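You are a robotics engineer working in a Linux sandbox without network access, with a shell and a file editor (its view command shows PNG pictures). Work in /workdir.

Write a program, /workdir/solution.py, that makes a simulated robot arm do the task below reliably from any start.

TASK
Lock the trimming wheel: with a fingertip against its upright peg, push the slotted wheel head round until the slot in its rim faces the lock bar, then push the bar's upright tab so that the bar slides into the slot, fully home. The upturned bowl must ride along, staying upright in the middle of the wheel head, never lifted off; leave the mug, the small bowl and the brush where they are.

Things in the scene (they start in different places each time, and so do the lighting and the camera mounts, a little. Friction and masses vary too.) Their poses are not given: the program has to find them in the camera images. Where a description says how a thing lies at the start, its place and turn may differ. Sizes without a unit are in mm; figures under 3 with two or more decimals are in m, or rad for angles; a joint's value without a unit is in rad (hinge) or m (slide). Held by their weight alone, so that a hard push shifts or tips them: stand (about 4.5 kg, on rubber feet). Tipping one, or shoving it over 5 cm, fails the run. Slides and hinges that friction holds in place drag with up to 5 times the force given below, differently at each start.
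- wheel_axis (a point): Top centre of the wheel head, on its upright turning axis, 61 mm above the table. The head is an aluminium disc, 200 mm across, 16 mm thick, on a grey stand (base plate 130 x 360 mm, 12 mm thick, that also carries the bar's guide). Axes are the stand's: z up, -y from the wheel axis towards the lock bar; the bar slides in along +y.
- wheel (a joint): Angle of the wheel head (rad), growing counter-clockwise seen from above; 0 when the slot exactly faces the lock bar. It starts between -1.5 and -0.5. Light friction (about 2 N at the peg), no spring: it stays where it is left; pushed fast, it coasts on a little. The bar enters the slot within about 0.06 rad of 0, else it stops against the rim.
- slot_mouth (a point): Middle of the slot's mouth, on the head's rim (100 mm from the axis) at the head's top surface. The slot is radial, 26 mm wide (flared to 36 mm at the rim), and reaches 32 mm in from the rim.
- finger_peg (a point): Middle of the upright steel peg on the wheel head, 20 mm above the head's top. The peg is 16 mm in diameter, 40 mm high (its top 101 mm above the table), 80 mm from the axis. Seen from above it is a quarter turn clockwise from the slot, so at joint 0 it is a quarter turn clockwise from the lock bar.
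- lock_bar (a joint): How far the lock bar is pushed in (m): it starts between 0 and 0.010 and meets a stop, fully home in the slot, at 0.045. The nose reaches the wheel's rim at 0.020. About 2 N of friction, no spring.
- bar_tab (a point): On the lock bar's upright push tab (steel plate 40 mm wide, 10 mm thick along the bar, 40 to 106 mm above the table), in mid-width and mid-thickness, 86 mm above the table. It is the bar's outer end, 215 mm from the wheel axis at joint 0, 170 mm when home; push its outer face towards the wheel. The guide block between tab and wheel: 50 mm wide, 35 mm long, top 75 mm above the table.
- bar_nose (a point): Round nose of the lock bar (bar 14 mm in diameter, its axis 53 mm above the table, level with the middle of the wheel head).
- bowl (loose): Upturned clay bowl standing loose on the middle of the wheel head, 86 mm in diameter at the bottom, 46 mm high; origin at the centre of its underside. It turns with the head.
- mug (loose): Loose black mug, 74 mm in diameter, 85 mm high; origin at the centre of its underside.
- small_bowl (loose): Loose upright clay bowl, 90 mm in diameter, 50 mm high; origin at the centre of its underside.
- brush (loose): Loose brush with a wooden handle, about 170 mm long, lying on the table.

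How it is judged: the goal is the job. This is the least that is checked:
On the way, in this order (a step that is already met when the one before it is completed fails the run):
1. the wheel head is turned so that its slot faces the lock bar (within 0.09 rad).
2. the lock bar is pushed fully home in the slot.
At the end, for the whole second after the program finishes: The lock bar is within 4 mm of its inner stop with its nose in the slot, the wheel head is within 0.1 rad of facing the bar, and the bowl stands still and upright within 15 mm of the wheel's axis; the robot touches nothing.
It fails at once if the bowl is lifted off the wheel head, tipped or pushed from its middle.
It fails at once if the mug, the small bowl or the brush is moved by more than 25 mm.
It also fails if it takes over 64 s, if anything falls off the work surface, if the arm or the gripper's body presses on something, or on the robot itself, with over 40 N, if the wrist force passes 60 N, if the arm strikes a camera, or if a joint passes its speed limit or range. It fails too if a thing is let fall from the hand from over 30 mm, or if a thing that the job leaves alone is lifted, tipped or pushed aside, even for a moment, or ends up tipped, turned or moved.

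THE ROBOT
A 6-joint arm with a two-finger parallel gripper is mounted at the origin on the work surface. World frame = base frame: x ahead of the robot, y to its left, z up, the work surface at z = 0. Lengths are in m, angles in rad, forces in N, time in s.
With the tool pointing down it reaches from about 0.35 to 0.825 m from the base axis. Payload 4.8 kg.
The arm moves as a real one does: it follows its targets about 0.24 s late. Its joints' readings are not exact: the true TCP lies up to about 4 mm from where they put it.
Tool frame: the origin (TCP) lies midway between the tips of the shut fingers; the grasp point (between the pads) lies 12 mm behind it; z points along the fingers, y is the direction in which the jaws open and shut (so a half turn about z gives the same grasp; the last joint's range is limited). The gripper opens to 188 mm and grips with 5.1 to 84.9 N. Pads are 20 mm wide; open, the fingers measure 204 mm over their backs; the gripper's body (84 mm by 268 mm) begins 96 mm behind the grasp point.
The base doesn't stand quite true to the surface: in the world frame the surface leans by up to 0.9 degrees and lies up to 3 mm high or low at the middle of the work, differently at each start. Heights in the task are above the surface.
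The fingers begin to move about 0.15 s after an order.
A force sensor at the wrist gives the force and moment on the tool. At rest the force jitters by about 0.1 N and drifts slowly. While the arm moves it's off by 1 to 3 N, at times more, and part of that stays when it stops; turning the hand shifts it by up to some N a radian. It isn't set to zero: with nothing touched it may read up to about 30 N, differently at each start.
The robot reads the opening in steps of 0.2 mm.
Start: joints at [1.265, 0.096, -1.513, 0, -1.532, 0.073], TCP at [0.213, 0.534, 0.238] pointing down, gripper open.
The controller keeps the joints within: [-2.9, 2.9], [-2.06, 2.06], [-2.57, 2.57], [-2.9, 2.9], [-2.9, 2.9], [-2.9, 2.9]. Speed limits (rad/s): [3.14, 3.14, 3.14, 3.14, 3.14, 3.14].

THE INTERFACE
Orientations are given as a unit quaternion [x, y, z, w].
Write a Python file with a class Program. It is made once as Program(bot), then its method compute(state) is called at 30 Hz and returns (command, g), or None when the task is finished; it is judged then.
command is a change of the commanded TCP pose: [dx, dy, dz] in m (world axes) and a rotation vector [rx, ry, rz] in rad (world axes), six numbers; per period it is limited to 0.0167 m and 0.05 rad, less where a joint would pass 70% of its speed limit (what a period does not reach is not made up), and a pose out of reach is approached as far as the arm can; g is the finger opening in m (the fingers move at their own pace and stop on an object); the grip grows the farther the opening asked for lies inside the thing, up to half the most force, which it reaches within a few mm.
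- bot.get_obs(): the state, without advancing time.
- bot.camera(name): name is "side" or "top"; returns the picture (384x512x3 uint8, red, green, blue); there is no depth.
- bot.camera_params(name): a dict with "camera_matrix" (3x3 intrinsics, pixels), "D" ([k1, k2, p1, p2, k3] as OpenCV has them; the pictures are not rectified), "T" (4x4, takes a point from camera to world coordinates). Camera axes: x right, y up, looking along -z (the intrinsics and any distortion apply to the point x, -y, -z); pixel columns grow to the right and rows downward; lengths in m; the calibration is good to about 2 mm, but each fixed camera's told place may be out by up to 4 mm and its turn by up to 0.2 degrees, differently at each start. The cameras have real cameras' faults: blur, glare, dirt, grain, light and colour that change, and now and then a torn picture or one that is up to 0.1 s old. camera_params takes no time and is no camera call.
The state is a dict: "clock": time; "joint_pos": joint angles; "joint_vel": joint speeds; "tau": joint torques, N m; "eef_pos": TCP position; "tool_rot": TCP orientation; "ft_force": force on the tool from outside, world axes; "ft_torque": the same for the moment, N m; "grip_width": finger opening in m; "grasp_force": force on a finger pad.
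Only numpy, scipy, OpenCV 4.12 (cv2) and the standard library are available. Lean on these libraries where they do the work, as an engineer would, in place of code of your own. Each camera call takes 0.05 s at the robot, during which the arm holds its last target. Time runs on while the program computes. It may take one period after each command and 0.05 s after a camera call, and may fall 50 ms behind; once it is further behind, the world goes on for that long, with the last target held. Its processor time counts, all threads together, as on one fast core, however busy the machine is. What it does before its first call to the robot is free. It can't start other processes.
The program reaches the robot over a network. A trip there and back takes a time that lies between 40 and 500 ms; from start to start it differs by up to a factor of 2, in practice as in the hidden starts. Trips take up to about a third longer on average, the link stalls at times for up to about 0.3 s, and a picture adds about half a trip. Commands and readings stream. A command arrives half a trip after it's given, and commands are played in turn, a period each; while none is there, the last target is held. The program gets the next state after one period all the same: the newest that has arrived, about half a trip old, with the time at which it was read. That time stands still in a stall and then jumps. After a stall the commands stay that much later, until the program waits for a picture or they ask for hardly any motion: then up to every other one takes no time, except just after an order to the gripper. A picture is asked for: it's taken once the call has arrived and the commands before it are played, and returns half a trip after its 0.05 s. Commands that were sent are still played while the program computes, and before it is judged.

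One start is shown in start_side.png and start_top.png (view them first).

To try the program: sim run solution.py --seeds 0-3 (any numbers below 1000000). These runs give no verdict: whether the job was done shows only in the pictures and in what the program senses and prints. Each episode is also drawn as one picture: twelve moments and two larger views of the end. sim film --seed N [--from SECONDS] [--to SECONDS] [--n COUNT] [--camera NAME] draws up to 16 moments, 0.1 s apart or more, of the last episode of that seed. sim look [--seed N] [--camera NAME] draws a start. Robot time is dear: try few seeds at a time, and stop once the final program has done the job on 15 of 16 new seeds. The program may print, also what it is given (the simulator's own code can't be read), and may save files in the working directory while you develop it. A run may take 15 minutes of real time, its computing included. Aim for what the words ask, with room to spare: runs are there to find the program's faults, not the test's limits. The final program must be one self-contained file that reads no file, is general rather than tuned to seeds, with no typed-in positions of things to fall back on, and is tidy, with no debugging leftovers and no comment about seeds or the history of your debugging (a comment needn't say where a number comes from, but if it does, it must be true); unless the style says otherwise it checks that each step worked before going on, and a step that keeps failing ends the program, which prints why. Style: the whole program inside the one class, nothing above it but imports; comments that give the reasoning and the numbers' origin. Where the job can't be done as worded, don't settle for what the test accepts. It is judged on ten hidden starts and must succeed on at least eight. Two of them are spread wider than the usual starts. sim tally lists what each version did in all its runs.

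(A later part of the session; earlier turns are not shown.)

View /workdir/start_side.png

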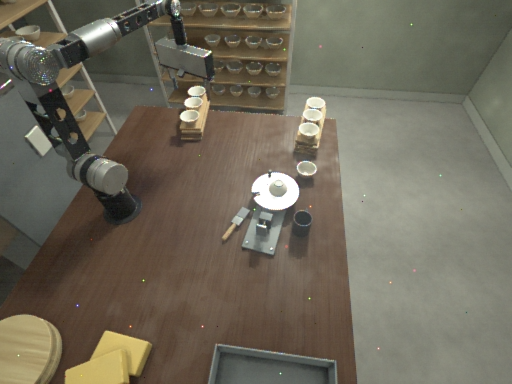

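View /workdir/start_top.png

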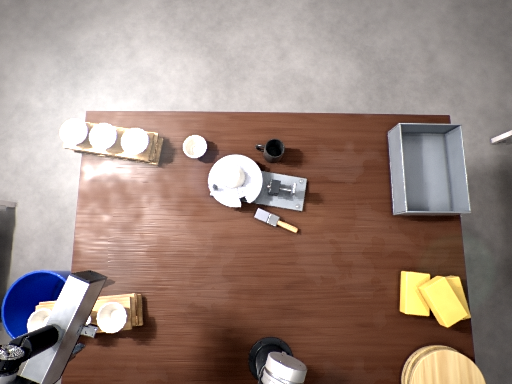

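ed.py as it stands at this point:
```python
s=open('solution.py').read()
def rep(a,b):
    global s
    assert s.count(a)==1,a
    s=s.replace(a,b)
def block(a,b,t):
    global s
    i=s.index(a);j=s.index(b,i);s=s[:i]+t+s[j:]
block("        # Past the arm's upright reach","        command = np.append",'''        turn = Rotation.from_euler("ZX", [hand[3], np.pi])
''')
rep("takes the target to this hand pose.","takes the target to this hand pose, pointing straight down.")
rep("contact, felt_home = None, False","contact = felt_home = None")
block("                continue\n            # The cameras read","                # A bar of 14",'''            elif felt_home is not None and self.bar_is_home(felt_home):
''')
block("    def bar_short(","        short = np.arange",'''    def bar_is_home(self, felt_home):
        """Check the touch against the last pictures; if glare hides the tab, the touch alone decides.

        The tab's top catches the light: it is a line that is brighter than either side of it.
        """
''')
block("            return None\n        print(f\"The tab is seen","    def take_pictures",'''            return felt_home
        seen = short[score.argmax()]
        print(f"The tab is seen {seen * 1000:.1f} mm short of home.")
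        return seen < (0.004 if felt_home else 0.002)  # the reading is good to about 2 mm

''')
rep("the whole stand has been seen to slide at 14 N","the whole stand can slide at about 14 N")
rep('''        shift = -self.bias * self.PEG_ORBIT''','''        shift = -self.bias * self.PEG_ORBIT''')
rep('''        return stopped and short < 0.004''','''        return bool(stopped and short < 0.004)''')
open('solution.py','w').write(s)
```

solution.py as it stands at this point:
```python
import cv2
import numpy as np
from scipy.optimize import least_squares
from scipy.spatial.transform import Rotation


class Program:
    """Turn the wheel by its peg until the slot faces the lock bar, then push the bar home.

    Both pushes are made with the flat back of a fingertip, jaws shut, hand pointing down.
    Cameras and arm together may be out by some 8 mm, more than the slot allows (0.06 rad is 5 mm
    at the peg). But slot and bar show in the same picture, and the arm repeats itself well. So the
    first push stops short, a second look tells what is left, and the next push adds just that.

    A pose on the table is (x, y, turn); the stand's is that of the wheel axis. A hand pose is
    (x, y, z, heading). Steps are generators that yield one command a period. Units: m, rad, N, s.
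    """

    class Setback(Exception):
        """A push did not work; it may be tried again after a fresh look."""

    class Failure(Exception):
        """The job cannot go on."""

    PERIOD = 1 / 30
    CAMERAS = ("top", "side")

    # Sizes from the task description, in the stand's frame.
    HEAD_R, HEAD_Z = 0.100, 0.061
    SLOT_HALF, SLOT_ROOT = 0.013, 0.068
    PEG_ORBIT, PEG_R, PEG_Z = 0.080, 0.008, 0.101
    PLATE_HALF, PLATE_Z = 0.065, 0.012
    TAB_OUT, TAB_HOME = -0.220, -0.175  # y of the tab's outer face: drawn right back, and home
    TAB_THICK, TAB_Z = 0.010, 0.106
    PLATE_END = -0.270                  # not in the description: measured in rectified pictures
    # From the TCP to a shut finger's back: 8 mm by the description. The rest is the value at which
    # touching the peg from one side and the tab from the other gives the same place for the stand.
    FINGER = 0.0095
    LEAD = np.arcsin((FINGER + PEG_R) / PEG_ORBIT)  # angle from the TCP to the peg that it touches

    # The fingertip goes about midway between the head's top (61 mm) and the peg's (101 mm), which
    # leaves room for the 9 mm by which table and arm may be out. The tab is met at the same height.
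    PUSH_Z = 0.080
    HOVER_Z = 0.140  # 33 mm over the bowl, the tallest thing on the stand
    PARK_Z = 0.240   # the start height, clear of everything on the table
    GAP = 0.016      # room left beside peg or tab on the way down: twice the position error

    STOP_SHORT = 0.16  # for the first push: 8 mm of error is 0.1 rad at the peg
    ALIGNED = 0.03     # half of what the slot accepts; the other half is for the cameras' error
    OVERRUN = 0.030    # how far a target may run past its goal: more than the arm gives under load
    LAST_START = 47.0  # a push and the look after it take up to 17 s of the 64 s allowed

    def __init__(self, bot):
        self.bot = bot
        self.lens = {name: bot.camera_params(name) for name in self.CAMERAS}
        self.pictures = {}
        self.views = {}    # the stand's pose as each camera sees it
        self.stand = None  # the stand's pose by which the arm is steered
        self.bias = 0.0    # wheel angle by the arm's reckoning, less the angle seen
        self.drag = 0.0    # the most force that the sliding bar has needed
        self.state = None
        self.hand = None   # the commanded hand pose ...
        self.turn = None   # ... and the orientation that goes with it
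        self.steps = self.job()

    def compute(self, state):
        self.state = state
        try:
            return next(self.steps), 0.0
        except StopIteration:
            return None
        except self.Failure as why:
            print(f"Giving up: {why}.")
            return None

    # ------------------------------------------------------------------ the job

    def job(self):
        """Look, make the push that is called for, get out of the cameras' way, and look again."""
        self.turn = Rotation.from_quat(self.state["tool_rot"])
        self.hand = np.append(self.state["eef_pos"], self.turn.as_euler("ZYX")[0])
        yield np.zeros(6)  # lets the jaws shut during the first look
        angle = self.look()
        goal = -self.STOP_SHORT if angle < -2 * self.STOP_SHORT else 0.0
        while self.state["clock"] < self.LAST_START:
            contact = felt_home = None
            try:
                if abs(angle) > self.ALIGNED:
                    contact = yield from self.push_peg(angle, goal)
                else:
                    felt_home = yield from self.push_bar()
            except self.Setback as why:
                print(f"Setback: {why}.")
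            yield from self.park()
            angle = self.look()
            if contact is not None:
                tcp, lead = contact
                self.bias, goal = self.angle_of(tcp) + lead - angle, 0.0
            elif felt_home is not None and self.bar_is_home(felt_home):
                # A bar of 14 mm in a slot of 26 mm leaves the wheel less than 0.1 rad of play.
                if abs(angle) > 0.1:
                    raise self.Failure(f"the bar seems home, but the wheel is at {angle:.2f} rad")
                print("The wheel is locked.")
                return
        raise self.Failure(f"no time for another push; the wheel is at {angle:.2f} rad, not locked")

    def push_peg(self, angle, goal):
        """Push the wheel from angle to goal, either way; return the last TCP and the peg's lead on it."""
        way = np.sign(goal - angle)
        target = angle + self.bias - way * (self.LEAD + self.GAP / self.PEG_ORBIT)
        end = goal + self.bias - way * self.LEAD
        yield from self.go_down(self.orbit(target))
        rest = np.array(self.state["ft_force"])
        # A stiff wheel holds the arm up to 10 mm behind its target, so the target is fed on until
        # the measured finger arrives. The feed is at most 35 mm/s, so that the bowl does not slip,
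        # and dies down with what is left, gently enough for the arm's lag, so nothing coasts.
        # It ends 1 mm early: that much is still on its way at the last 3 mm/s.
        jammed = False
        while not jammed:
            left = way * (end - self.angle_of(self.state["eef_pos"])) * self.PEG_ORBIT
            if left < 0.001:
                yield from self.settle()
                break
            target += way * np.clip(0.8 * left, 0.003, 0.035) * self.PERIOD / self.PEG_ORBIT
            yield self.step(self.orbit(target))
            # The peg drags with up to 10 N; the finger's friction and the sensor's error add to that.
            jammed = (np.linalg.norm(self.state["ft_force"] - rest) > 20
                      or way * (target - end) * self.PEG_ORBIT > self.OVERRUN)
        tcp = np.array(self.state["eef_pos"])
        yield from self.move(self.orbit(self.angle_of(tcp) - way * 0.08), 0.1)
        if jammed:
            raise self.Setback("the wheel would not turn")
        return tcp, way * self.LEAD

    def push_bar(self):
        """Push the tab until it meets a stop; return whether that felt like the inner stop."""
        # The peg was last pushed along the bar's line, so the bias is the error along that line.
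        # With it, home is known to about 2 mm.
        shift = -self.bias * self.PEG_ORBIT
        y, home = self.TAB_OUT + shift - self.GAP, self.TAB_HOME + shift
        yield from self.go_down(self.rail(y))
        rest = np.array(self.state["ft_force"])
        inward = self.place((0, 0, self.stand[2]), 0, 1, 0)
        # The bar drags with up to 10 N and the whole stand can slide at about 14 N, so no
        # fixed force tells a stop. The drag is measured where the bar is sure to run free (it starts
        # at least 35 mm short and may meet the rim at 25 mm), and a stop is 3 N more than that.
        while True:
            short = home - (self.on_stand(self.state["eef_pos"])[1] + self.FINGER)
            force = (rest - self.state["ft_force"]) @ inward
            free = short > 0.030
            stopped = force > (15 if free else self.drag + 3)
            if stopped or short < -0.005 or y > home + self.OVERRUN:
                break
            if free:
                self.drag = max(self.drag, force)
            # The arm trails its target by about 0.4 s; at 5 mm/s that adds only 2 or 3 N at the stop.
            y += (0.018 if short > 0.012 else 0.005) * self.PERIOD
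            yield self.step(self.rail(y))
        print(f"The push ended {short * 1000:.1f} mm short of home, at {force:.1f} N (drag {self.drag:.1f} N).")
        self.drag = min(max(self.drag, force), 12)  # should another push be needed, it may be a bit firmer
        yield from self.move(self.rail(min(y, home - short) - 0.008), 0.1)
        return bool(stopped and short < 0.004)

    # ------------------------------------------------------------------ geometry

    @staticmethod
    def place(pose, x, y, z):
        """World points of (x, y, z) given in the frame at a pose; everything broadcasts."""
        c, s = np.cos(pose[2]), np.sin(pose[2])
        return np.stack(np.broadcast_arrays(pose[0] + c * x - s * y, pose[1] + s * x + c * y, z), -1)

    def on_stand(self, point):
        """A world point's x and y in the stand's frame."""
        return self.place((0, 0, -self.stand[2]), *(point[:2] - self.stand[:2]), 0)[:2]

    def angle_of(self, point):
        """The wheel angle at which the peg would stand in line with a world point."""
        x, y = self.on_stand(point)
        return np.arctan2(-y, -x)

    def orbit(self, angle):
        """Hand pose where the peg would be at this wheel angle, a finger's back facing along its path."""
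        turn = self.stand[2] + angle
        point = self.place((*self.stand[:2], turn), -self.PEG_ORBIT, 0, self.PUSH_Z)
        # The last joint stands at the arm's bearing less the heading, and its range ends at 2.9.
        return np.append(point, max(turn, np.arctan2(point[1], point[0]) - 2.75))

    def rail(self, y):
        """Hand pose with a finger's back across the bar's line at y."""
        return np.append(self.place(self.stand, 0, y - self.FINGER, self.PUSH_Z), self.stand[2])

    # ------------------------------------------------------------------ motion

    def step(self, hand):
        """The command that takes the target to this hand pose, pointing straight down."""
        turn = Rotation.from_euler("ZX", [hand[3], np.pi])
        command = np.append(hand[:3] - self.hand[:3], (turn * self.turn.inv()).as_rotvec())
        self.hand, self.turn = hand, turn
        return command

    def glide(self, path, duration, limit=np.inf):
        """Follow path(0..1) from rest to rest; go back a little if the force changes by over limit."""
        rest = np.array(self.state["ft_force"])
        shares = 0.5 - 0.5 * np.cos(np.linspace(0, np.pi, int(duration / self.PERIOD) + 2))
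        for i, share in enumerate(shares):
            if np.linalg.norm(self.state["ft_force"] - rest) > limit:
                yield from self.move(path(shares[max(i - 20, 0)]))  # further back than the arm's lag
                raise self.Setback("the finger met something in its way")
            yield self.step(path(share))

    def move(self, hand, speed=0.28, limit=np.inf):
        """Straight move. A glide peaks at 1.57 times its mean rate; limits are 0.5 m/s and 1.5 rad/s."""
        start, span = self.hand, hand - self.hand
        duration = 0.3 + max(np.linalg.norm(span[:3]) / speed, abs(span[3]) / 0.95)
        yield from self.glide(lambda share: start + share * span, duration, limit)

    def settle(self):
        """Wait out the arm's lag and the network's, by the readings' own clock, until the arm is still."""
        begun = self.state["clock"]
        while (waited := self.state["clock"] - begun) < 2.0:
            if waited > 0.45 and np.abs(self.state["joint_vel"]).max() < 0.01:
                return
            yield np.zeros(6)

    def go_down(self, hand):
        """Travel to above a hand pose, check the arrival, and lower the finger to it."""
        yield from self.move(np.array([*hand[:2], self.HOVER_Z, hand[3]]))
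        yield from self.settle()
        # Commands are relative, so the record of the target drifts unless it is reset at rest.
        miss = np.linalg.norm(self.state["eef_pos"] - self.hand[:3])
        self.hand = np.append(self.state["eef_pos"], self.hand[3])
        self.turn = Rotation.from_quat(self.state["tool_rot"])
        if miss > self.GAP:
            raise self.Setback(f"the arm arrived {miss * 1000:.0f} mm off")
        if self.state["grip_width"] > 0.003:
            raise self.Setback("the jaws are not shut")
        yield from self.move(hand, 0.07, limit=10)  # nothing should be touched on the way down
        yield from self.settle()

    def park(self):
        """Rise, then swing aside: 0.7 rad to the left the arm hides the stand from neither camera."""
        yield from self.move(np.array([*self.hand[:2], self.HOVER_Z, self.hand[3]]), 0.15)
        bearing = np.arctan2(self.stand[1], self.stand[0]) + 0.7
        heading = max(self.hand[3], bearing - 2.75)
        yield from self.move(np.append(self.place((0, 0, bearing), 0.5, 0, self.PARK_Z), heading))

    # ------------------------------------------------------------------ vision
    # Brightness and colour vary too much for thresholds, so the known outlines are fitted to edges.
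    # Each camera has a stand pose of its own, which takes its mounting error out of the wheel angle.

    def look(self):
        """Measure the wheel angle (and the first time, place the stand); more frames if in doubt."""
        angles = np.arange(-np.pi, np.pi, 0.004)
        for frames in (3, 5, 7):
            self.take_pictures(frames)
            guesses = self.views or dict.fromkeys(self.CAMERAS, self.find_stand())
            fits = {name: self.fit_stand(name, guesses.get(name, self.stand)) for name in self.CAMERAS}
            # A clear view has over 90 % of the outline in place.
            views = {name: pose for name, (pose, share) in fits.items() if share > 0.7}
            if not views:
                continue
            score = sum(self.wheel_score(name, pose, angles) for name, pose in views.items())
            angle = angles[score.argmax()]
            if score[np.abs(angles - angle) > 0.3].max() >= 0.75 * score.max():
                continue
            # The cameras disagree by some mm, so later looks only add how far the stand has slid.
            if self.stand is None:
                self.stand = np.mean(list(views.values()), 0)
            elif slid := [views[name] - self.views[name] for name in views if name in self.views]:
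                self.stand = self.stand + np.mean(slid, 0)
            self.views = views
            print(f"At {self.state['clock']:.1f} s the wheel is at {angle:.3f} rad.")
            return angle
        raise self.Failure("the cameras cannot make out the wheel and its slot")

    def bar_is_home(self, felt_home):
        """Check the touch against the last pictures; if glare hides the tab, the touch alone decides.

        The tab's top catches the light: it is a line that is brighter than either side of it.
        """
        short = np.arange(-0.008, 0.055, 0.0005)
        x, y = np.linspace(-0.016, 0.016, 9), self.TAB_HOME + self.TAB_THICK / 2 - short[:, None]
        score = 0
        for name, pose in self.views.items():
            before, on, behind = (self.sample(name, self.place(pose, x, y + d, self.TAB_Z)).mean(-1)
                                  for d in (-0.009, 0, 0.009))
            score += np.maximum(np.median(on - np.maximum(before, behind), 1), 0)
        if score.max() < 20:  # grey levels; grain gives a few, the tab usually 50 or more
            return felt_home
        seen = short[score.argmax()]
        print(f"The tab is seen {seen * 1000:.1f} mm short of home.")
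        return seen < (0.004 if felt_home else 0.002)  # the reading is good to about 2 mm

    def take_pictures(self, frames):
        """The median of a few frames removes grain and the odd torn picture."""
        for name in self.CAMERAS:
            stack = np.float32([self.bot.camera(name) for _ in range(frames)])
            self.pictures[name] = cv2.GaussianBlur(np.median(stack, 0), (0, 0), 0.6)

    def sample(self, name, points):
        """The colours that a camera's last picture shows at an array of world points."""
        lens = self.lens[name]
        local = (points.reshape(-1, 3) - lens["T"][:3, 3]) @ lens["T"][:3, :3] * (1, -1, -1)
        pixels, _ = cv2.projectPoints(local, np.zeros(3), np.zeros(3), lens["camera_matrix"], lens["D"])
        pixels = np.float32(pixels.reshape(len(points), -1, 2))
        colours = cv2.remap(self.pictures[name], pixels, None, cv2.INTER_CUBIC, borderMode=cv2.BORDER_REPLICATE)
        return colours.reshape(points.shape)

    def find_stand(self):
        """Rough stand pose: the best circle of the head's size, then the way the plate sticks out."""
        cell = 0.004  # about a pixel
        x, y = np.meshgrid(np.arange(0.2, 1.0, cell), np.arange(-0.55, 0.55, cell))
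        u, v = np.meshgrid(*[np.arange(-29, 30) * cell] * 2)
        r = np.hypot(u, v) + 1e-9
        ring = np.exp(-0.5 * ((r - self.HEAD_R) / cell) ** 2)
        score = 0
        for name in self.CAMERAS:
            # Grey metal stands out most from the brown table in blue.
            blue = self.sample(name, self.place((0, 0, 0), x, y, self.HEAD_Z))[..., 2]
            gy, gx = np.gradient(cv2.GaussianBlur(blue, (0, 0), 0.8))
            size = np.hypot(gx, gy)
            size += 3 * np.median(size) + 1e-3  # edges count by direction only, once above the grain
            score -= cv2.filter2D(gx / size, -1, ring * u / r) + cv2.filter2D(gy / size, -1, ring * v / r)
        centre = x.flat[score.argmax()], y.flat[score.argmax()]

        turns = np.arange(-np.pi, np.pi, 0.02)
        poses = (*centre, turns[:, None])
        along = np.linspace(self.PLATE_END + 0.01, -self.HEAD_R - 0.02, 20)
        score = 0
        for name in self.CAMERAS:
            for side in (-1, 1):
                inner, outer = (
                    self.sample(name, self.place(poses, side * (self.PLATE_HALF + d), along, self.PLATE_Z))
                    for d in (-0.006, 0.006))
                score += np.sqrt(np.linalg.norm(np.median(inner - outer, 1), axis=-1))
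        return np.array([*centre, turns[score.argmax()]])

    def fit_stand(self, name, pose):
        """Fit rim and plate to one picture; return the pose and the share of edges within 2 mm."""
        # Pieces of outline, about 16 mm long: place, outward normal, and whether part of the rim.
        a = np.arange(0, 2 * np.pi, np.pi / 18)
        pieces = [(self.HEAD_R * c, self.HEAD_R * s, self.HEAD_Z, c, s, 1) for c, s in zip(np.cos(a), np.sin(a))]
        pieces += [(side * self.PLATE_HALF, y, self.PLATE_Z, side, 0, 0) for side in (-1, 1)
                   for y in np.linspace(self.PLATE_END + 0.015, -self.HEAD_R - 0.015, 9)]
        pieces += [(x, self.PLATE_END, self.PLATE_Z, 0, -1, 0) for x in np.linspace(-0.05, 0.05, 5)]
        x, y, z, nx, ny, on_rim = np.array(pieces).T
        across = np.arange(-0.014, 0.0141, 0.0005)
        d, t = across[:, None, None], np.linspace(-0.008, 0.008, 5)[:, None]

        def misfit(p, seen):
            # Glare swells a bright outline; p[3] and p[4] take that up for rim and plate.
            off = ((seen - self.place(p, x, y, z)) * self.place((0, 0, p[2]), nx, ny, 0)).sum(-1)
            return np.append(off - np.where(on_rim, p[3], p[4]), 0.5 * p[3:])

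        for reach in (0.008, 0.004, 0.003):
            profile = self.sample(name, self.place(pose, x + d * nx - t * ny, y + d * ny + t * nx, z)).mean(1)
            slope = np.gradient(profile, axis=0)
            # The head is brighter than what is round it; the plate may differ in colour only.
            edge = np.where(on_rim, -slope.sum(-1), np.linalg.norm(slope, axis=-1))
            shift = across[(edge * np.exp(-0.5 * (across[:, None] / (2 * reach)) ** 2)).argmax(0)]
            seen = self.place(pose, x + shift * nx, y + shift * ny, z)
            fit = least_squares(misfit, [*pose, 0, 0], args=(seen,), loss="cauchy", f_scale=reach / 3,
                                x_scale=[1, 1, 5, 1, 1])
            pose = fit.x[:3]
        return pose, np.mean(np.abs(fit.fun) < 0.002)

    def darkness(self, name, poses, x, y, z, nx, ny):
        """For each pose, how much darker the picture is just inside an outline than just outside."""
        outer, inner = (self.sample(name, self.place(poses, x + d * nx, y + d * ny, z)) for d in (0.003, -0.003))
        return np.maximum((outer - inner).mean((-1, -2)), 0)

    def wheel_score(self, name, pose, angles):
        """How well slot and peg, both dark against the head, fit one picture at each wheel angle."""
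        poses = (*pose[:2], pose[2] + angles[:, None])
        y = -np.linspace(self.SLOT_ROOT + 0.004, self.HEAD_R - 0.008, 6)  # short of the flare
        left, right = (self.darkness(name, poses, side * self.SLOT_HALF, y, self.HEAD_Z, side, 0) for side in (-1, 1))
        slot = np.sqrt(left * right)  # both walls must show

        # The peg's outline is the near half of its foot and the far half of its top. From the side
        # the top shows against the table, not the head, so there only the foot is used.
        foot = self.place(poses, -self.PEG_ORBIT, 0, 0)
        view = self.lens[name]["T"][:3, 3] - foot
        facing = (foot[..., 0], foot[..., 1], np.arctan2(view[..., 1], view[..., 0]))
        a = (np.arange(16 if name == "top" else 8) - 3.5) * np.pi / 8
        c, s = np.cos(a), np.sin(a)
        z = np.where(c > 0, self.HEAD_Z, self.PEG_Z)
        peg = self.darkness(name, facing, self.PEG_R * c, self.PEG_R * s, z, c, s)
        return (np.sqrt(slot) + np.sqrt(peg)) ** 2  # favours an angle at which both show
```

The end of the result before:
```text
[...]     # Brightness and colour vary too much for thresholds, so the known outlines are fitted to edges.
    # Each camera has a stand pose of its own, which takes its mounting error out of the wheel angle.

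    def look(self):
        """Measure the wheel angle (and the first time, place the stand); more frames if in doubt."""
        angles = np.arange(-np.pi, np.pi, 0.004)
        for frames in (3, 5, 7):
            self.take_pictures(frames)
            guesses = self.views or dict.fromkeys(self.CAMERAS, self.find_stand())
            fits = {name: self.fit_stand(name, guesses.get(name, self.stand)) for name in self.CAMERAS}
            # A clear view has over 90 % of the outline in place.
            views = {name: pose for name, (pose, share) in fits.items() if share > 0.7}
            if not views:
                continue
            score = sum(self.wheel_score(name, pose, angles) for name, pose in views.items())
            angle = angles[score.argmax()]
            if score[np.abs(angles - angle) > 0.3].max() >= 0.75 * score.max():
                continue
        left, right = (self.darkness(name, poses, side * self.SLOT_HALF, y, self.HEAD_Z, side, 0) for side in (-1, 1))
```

```bash
cd /workdir; python3 - <<'E'
s=open('solution.py').read()
s=s.replace("side, 0) for side in (-1, 1))\n        slot","side, 0)\n                       for side in (-1, 1))\n        slot")
s=s.replace("return bool(stopped and short < 0.004)","return stopped and short < 0.004")
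open('solution.py','w').write(s)
E
sim run solution.py --seeds 100-103 | tee r1.txt; sim run solution.py --seeds 104-107 | tee r2.txt
```

```text
seed 100: ran (42.33 s, 0.17 s of it while the program computed)
  peaks (forces smoothed over 0.04 s; joint_speed as a share of its limit): {'wrist_N': 13.88, 'joint_speed': 0.34}
  printed:
    At 0.0 s the wheel is at -0.530 rad.
    At 13.4 s the wheel is at -0.090 rad.
    At 25.4 s the wheel is at 0.010 rad.
    The push ended -0.1 mm short of home, at 8.6 N (drag 5.2 N).
    At 39.6 s the wheel is at 0.010 rad.
    The tab is seen -1.0 mm short of home.
    The wheel is locked.
seed 101: ran (45.08 s, 0.09 s of it while the program computed)
  peaks (forces smoothed over 0.04 s; joint_speed as a share of its limit): {'wrist_N': 14.86, 'joint_speed': 0.3}
  printed:
    At 0.0 s the wheel is at -1.202 rad.
    At 15.0 s the wheel is at -0.138 rad.
    At 26.8 s the wheel is at 0.002 rad.
    The push ended -0.8 mm short of home, at 11.4 N (drag 8.0 N).
    At 42.4 s the wheel is at -0.002 rad.
    The tab is seen -1.5 mm short of home.
    The wheel is locked.
seed 102: ran (43.55 s, 0.15 s of it while the program computed)
  peaks (forces smoothed over 0.04 s; joint_speed as a share of its limit): {'wrist_N': 13.86, 'joint_speed': 0.32}
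  printed:
    At 0.0 s the wheel is at -0.806 rad.
    At 14.1 s the wheel is at -0.150 rad.
    At 25.8 s the wheel is at 0.010 rad.
    The push ended -0.9 mm short of home, at 9.9 N (drag 6.7 N).
    At 40.7 s the wheel is at 0.006 rad.
    The tab is seen 0.0 mm short of home.
    The wheel is locked.
seed 103: ran (41.88 s, 0.11 s of it while the program computed)
  peaks (forces smoothed over 0.04 s; joint_speed as a share of its limit): {'wrist_N': 11.75, 'joint_speed': 0.28}
  printed:
    At 0.0 s the wheel is at -0.630 rad.
    At 13.5 s the wheel is at -0.258 rad.
    At 24.1 s the wheel is at -0.002 rad.
    The push ended -0.6 mm short of home, at 8.2 N (drag 5.0 N).
    At 39.2 s the wheel is at -0.006 rad.
    The tab is seen -1.0 mm short of home.
    The wheel is locked.
seed 100 drawn, picture: /workdir/pics/film_32_100.png
seed 101 drawn, picture: /workdir/pics/film_32_101.png
seed 102 drawn, picture: /workdir/pics/film_32_102.png
seed 103 drawn, picture: /workdir/pics/film_32_103.png
4 run
seed 104: ran (42.75 s, 0.09 s of it while the program computed)
  peaks (forces smoothed over 0.04 s; joint_speed as a share of its limit): {'wrist_N': 13.99, 'joint_speed': 0.32}
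  printed:
    At 0.0 s the wheel is at -1.118 rad.
    At 14.8 s the wheel is at -0.138 rad.
    At 26.3 s the wheel is at -0.006 rad.
    The push ended 0.4 mm short of home, at 8.5 N (drag 5.3 N).
    At 40.3 s the wheel is at -0.002 rad.
    The tab is seen -1.0 mm short of home.
    The wheel is locked.
seed 105: ran (43.61 s, 0.12 s of it while the program computed)
  peaks (forces smoothed over 0.04 s; joint_speed as a share of its limit): {'wrist_N': 13.21, 'joint_speed': 0.32}
  printed:
    At 0.0 s the wheel is at -1.094 rad.
    At 15.4 s the wheel is at -0.178 rad.
    At 27.0 s the wheel is at 0.010 rad.
    The push ended 0.4 mm short of home, at 9.9 N (drag 6.6 N).
    At 41.1 s the wheel is at 0.006 rad.
    The tab is seen 1.0 mm short of home.
    The wheel is locked.
seed 106: ran (40.13 s, 0.17 s of it while the program computed)
  peaks (forces smoothed over 0.04 s; joint_speed as a share of its limit): {'wrist_N': 13.46, 'joint_speed': 0.35}
  printed:
    At 0.0 s the wheel is at -0.534 rad.
    At 12.7 s the wheel is at -0.138 rad.
    At 23.3 s the wheel is at 0.014 rad.
    The push ended -0.9 mm short of home, at 11.2 N (drag 8.2 N).
    At 37.5 s the wheel is at 0.010 rad.
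    The tab is seen 0.5 mm short of home.
    The wheel is locked.
seed 107: ran (41.53 s, 0.07 s of it while the program computed)
  peaks (forces smoothed over 0.04 s; joint_speed as a share of its limit): {'wrist_N': 14.05, 'joint_speed': 0.33}
  printed:
    At 0.0 s the wheel is at -1.014 rad.
    At 14.2 s the wheel is at -0.102 rad.
    At 25.2 s the wheel is at 0.002 rad.
    The push ended 1.0 mm short of home, at 7.9 N (drag 4.5 N).
    At 39.1 s the wheel is at 0.002 rad.
    The tab is seen -1.5 mm short of home.
    The wheel is locked.
seed 104 drawn, picture: /workdir/pics/film_36_104.png
seed 105 drawn, picture: /workdir/pics/film_36_105.png
seed 106 drawn, picture: /workdir/pics/film_36_106.png
seed 107 drawn, picture: /workdir/pics/film_36_107.png
4 run
```

```bash
cd /workdir; sim run solution.py --seeds 108-111 | tee r3.txt; sim run solution.py --seeds 112-115 | tee r4.txt
```

```text
seed 108: ran (44.7 s, 0.12 s of it while the program computed)
  peaks (forces smoothed over 0.04 s; joint_speed as a share of its limit): {'wrist_N': 13.31, 'joint_speed': 0.3}
  printed:
    At 0.0 s the wheel is at -1.250 rad.
    At 15.7 s the wheel is at -0.186 rad.
    At 27.6 s the wheel is at -0.006 rad.
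    The push ended -1.3 mm short of home, at 8.6 N (drag 5.3 N).
    At 42.1 s the wheel is at -0.002 rad.
    The tab is seen 0.5 mm short of home.
    The wheel is locked.
seed 109: ran (44.03 s, 0.17 s of it while the program computed)
  peaks (forces smoothed over 0.04 s; joint_speed as a share of its limit): {'wrist_N': 12.68, 'joint_speed': 0.33}
  printed:
    At 0.0 s the wheel is at -0.902 rad.
    At 14.4 s the wheel is at -0.138 rad.
    At 26.2 s the wheel is at 0.006 rad.
    The push ended -1.0 mm short of home, at 10.6 N (drag 7.4 N).
    At 41.0 s the wheel is at 0.006 rad.
    The tab is seen -2.0 mm short of home.
    The wheel is locked.
seed 110: ran (44.31 s, 0.13 s of it while the program computed)
  peaks (forces smoothed over 0.04 s; joint_speed as a share of its limit): {'wrist_N': 13.18, 'joint_speed': 0.31}
  printed:
    At 0.0 s the wheel is at -1.254 rad.
    At 15.8 s the wheel is at -0.122 rad.
    At 27.3 s the wheel is at -0.002 rad.
    The push ended 0.1 mm short of home, at 10.6 N (drag 7.3 N).
    At 41.9 s the wheel is at -0.002 rad.
    The tab is seen -1.0 mm short of home.
    The wheel is locked.
seed 111: ran (42.55 s, 0.14 s of it while the program computed)
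  peaks (forces smoothed over 0.04 s; joint_speed as a share of its limit): {'wrist_N': 16.45, 'joint_speed': 0.29}
  printed:
    At 0.0 s the wheel is at -0.738 rad.
    At 13.7 s the wheel is at -0.146 rad.
    At 25.4 s the wheel is at 0.006 rad.
    The push ended 0.1 mm short of home, at 13.7 N (drag 10.4 N).
    At 40.3 s the wheel is at 0.006 rad.
    The tab is seen -2.0 mm short of home.
    The wheel is locked.
seed 108 drawn, picture: /workdir/pics/film_40_108.png
seed 109 drawn, picture: /workdir/pics/film_40_109.png
seed 110 drawn, picture: /workdir/pics/film_40_110.png
seed 111 drawn, picture: /workdir/pics/film_40_111.png
4 run
seed 112: ran (45.1 s, 0.11 s of it while the program computed)
  peaks (forces smoothed over 0.04 s; joint_speed as a share of its limit): {'wrist_N': 17.0, 'joint_speed': 0.34}
  printed:
    At 0.0 s the wheel is at -1.418 rad.
    At 16.2 s the wheel is at -0.150 rad.
    At 27.7 s the wheel is at 0.002 rad.
    The push ended -0.7 mm short of home, at 13.4 N (drag 10.3 N).
    At 42.5 s the wheel is at -0.002 rad.
    The tab is seen -1.0 mm short of home.
    The wheel is locked.
seed 113: ran (43.73 s, 0.17 s of it while the program computed)
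  peaks (forces smoothed over 0.04 s; joint_speed as a share of its limit): {'wrist_N': 9.55, 'joint_speed': 0.29}
  printed:
    At 0.0 s the wheel is at -1.034 rad.
    At 14.8 s the wheel is at -0.174 rad.
    At 26.4 s the wheel is at 0.002 rad.
    The push ended -0.4 mm short of home, at 6.3 N (drag 2.9 N).
    At 41.2 s the wheel is at 0.002 rad.
    The tab is seen -1.0 mm short of home.
    The wheel is locked.
seed 114: ran (42.31 s, 0.11 s of it while the program computed)
  peaks (forces smoothed over 0.04 s; joint_speed as a share of its limit): {'wrist_N': 14.64, 'joint_speed': 0.29}
  printed:
    At 0.0 s the wheel is at -0.886 rad.
    At 13.8 s the wheel is at -0.166 rad.
    At 25.1 s the wheel is at -0.002 rad.
    The push ended -0.6 mm short of home, at 9.8 N (drag 6.4 N).
    At 40.0 s the wheel is at -0.002 rad.
    The tab is seen -1.5 mm short of home.
    The wheel is locked.
seed 115: ran (46.01 s, 0.07 s of it while the program computed)
  peaks (forces smoothed over 0.04 s; joint_speed as a share of its limit): {'wrist_N': 13.43, 'joint_speed': 0.29}
  printed:
    At 0.0 s the wheel is at -1.498 rad.
    At 16.5 s the wheel is at -0.142 rad.
    At 28.4 s the wheel is at 0.006 rad.
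    The push ended -0.9 mm short of home, at 7.7 N (drag 4.3 N).
    At 43.3 s the wheel is at 0.006 rad.
    The tab is seen -2.0 mm short of home.
    The wheel is locked.
seed 112 drawn, picture: /workdir/pics/film_44_112.png
seed 113 drawn, picture: /workdir/pics/film_44_113.png
seed 114 drawn, picture: /workdir/pics/film_44_114.png
seed 115 drawn, picture: /workdir/pics/film_44_115.png
4 run
```

```bash
cd /workdir; sim film --seed 100 --from 0 --to 42 --n 2 --camera top; python3 -c "
import cv2,glob
for f in glob.glob('pics/part*'): print(f,cv2.imread(f).shape)"; sim tally
```

```text
picture: /workdir/pics/part_1_100.png
pics/part_0_8.png (900, 1200, 3)
pics/part_1_100.png (450, 1200, 3)
version 1, cap.py: 12 runs, on seeds 0-11; peak wrist force 2 N, highest fall 0 mm, largest shift of a thing to be left alone 0 mm
version 2, dev.py: 2 runs, on seeds 1-2; peak wrist force 19 N, highest fall 0 mm, largest shift of a thing to be left alone 0 mm
version 3, dev.py: 4 runs, on seeds 7-10; peak wrist force 21 N, highest fall 0 mm, largest shift of a thing to be left alone 0 mm
version 4, dev.py: 4 runs, on seeds 8-11; peak wrist force 21 N, highest fall 0 mm, largest shift of a thing to be left alone 0 mm
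version 5, dev.py: 4 runs, on seeds 0,3,8,11; peak wrist force 16 N, highest fall 0 mm, largest shift of a thing to be left alone 0 mm
version 6, dev.py: 1 runs, on seeds 10; peak wrist force 14 N, highest fall 0 mm, largest shift of a thing to be left alone 0 mm
version 7, dev.py: 1 runs, on seeds 4; peak wrist force 19 N, highest fall 0 mm, largest shift of a thing to be left alone 0 mm
version 8, solution.py as it stands: 16 runs, on seeds 100-115; peak wrist force 17 N, highest fall 0 mm, largest shift of a thing to be left alone 0 mm
```

```bash
cd /workdir; cat > fin.py <<'E'
import subprocess,cv2,numpy as np
T=[]
for s in range(100,116):
    f=subprocess.run(f'sim film --seed {s} --from 0 --to 64 --n 2 --camera top',shell=True,capture_output=True,text=True).stdout.split()[-1]
    im=cv2.imread(f);a,b=im[120:300,180:420],im[120:300,780:1020]
    t=cv2.resize(np.hstack([a,b]),None,fx=2,fy=2,interpolation=cv2.INTER_CUBIC);cv2.putText(t,str(s),(4,20),0,.7,(0,255,0),2);T.append(t)
for k in(0,1): cv2.imwrite(f'fin{k}.png',np.vstack([np.hstack(T[k*8+2*i:k*8+2*i+2]) for i in range(4)]))
E
python3 fin.py
```

View /workdir/fin0.png

View /workdir/fin1.png

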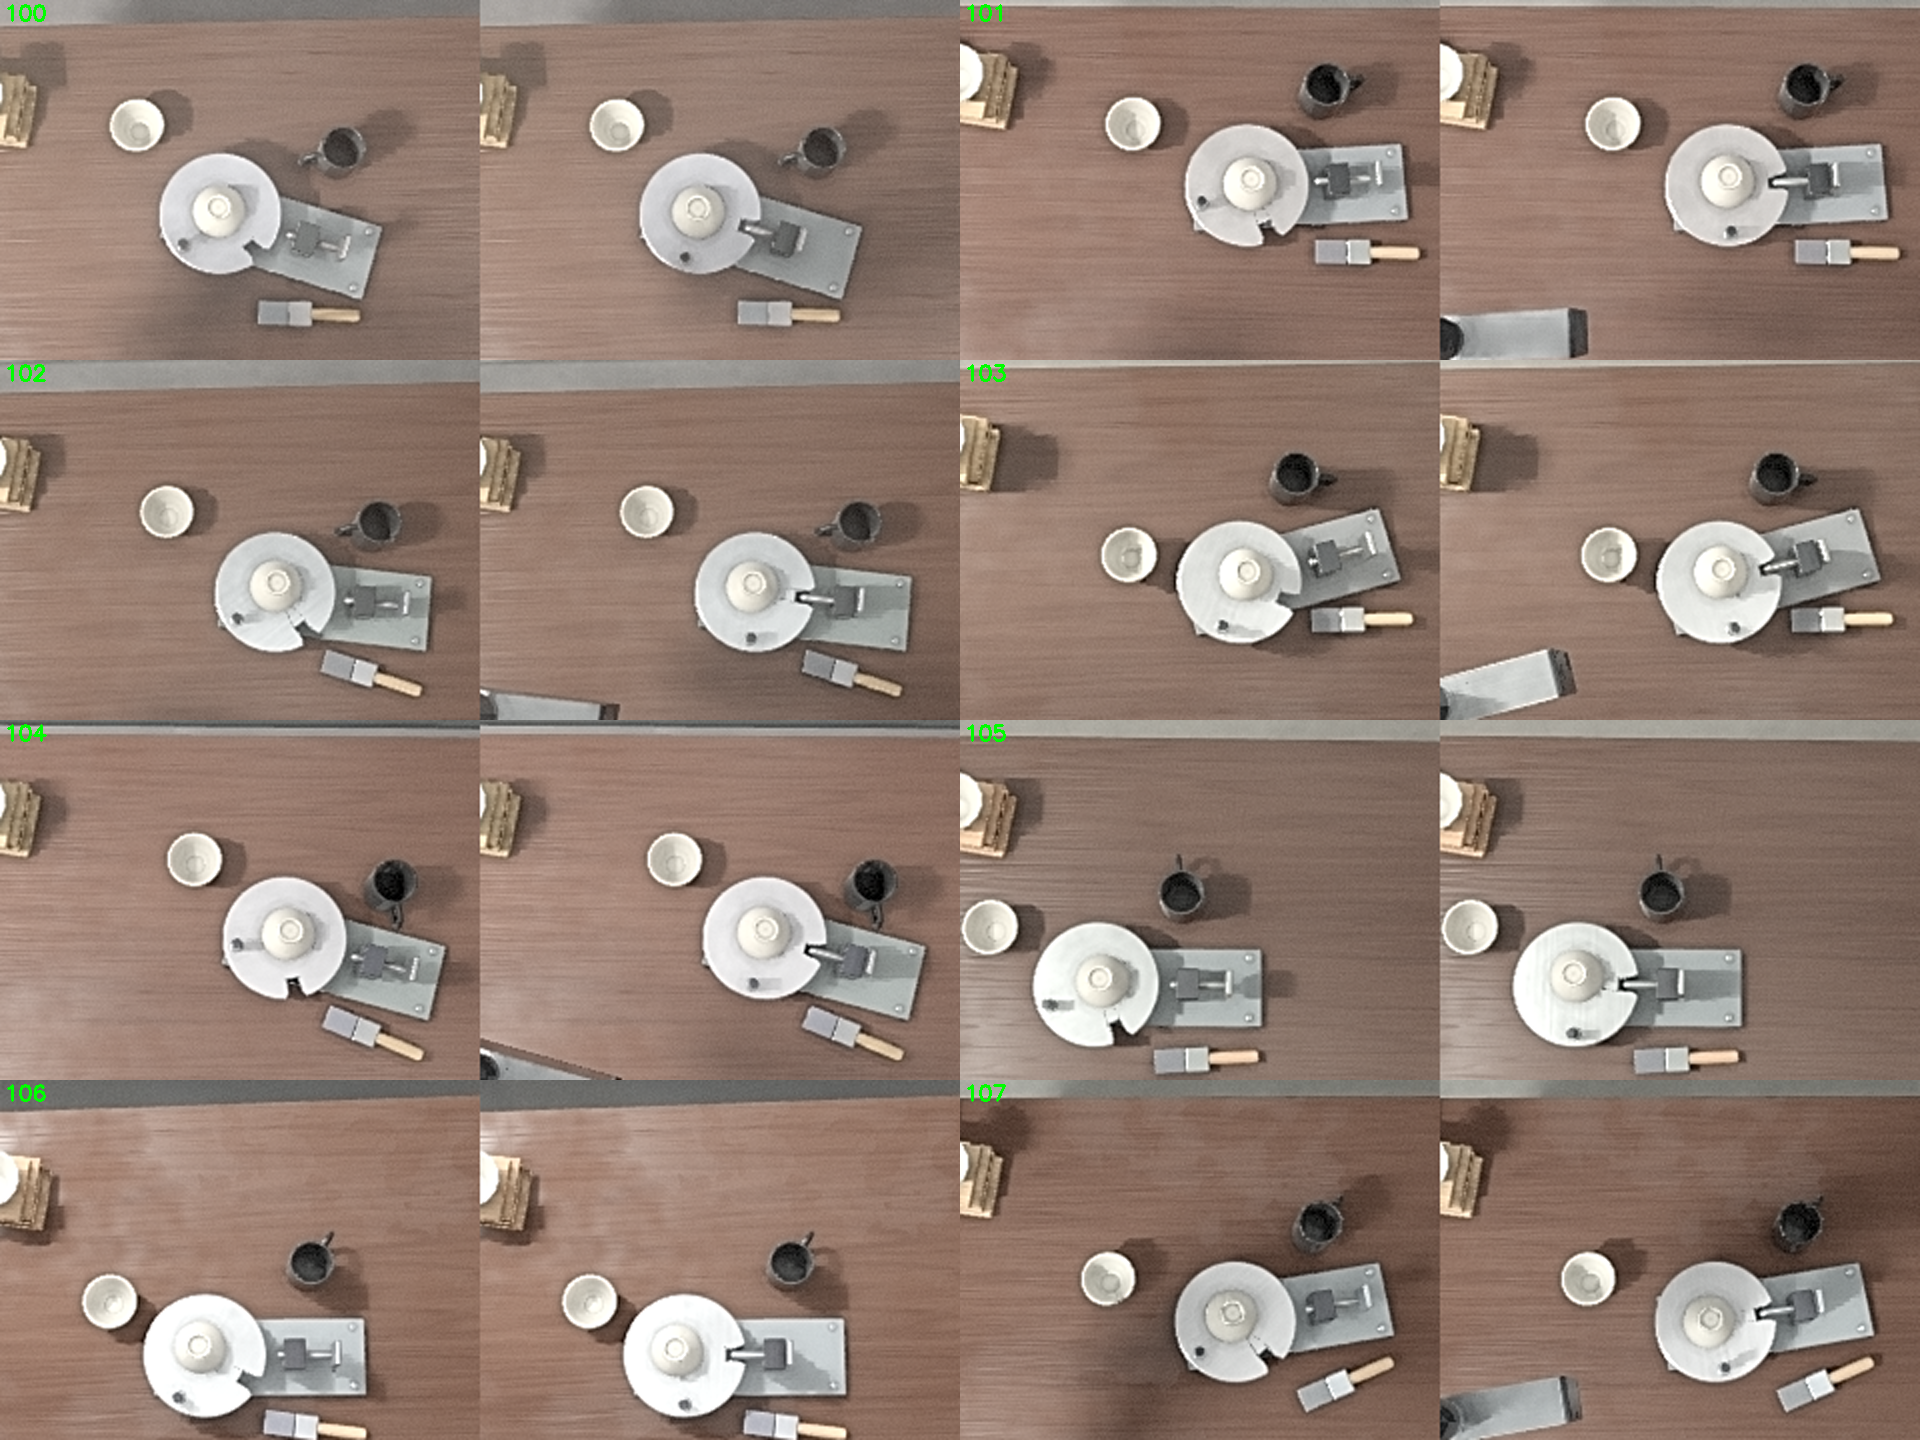

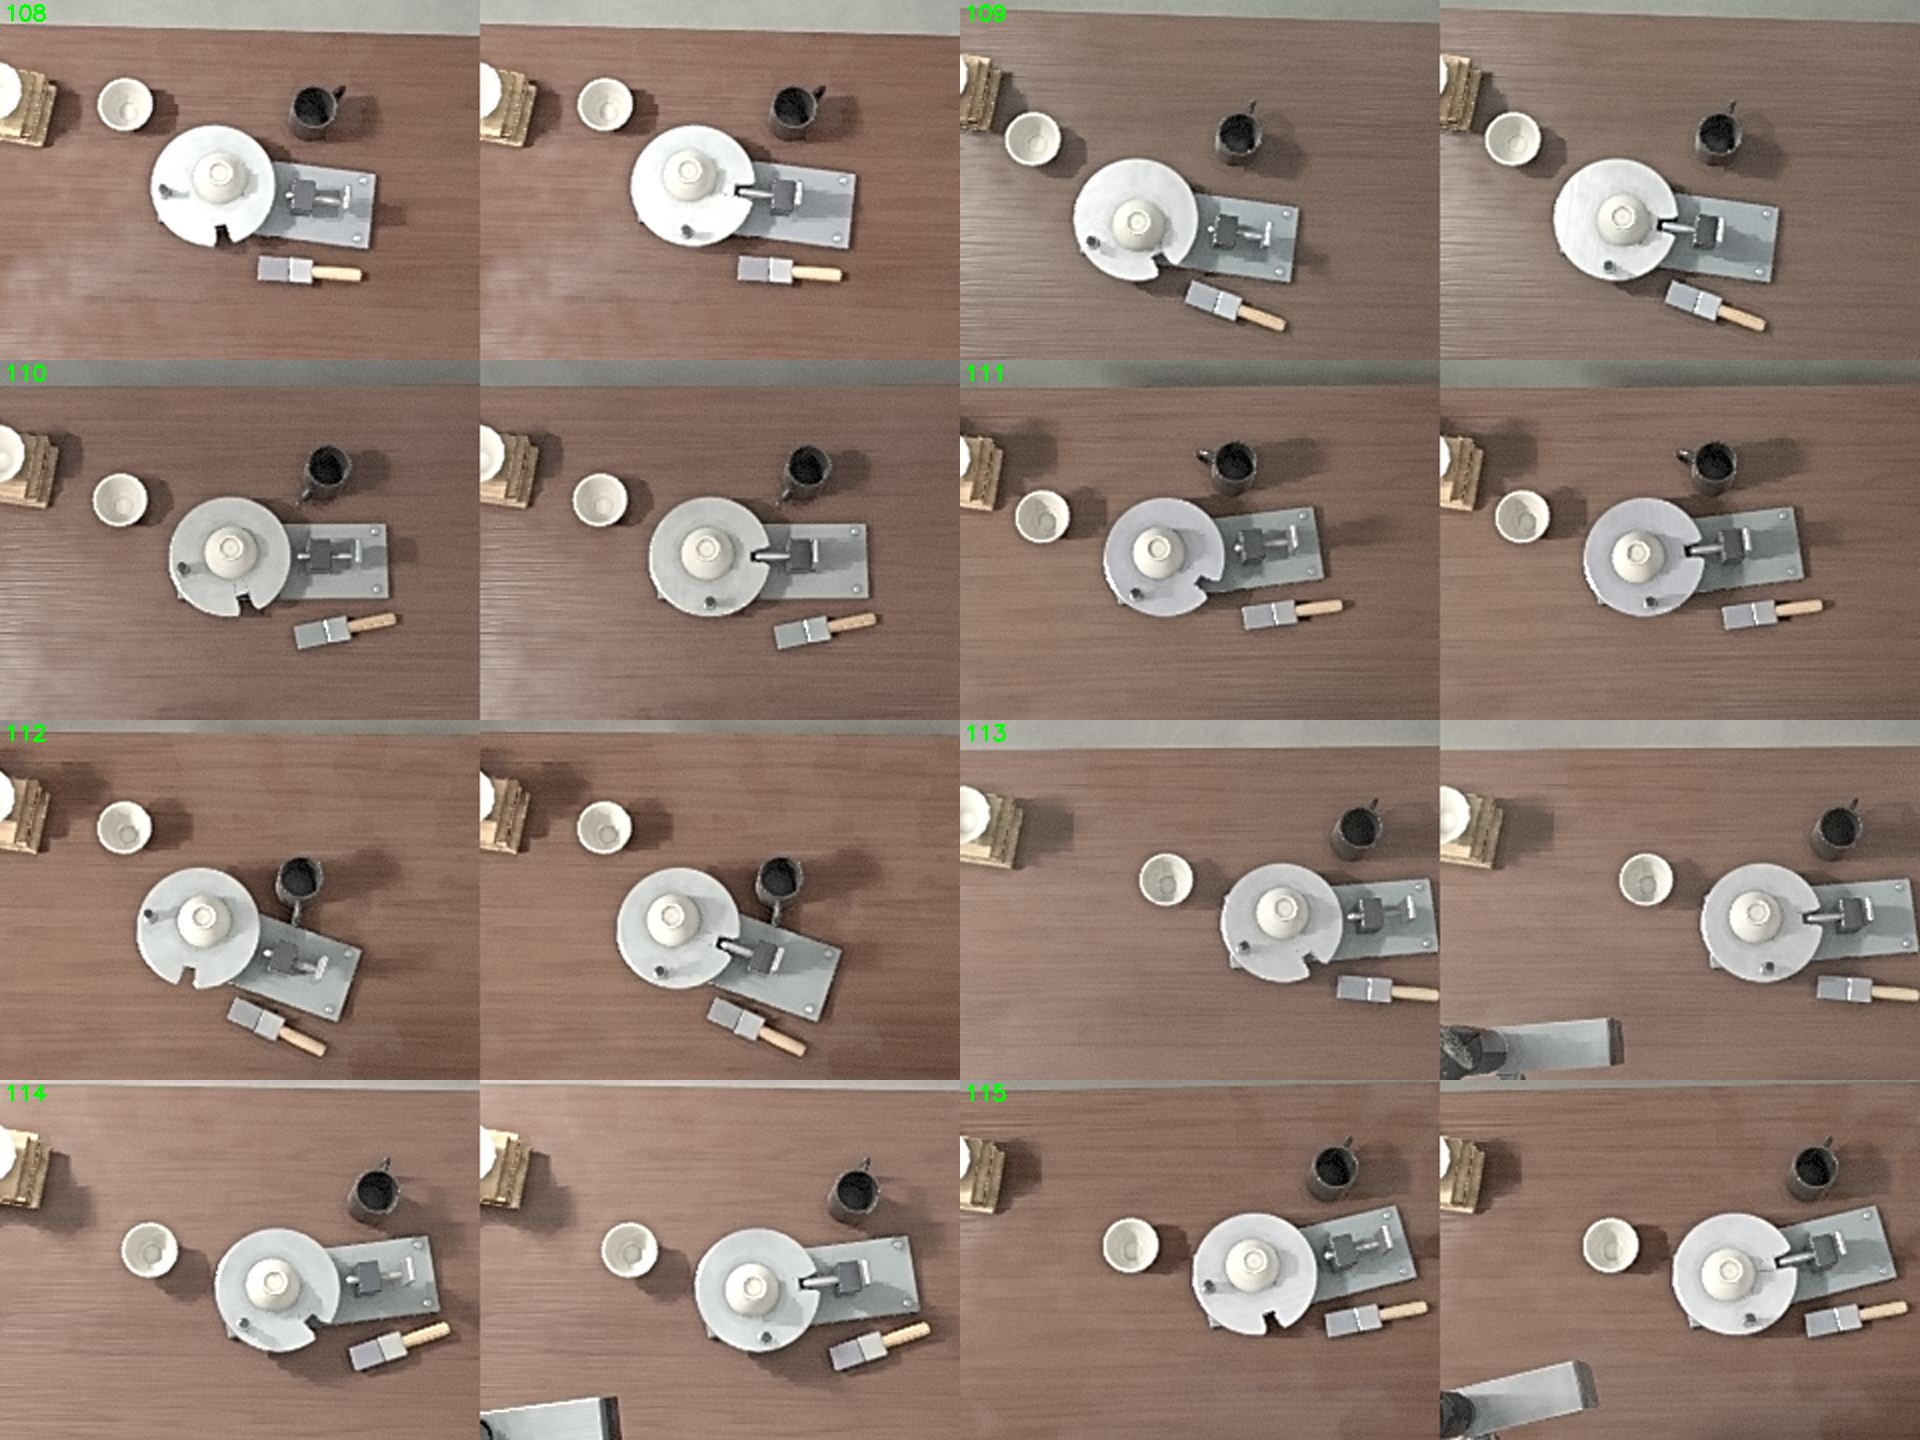

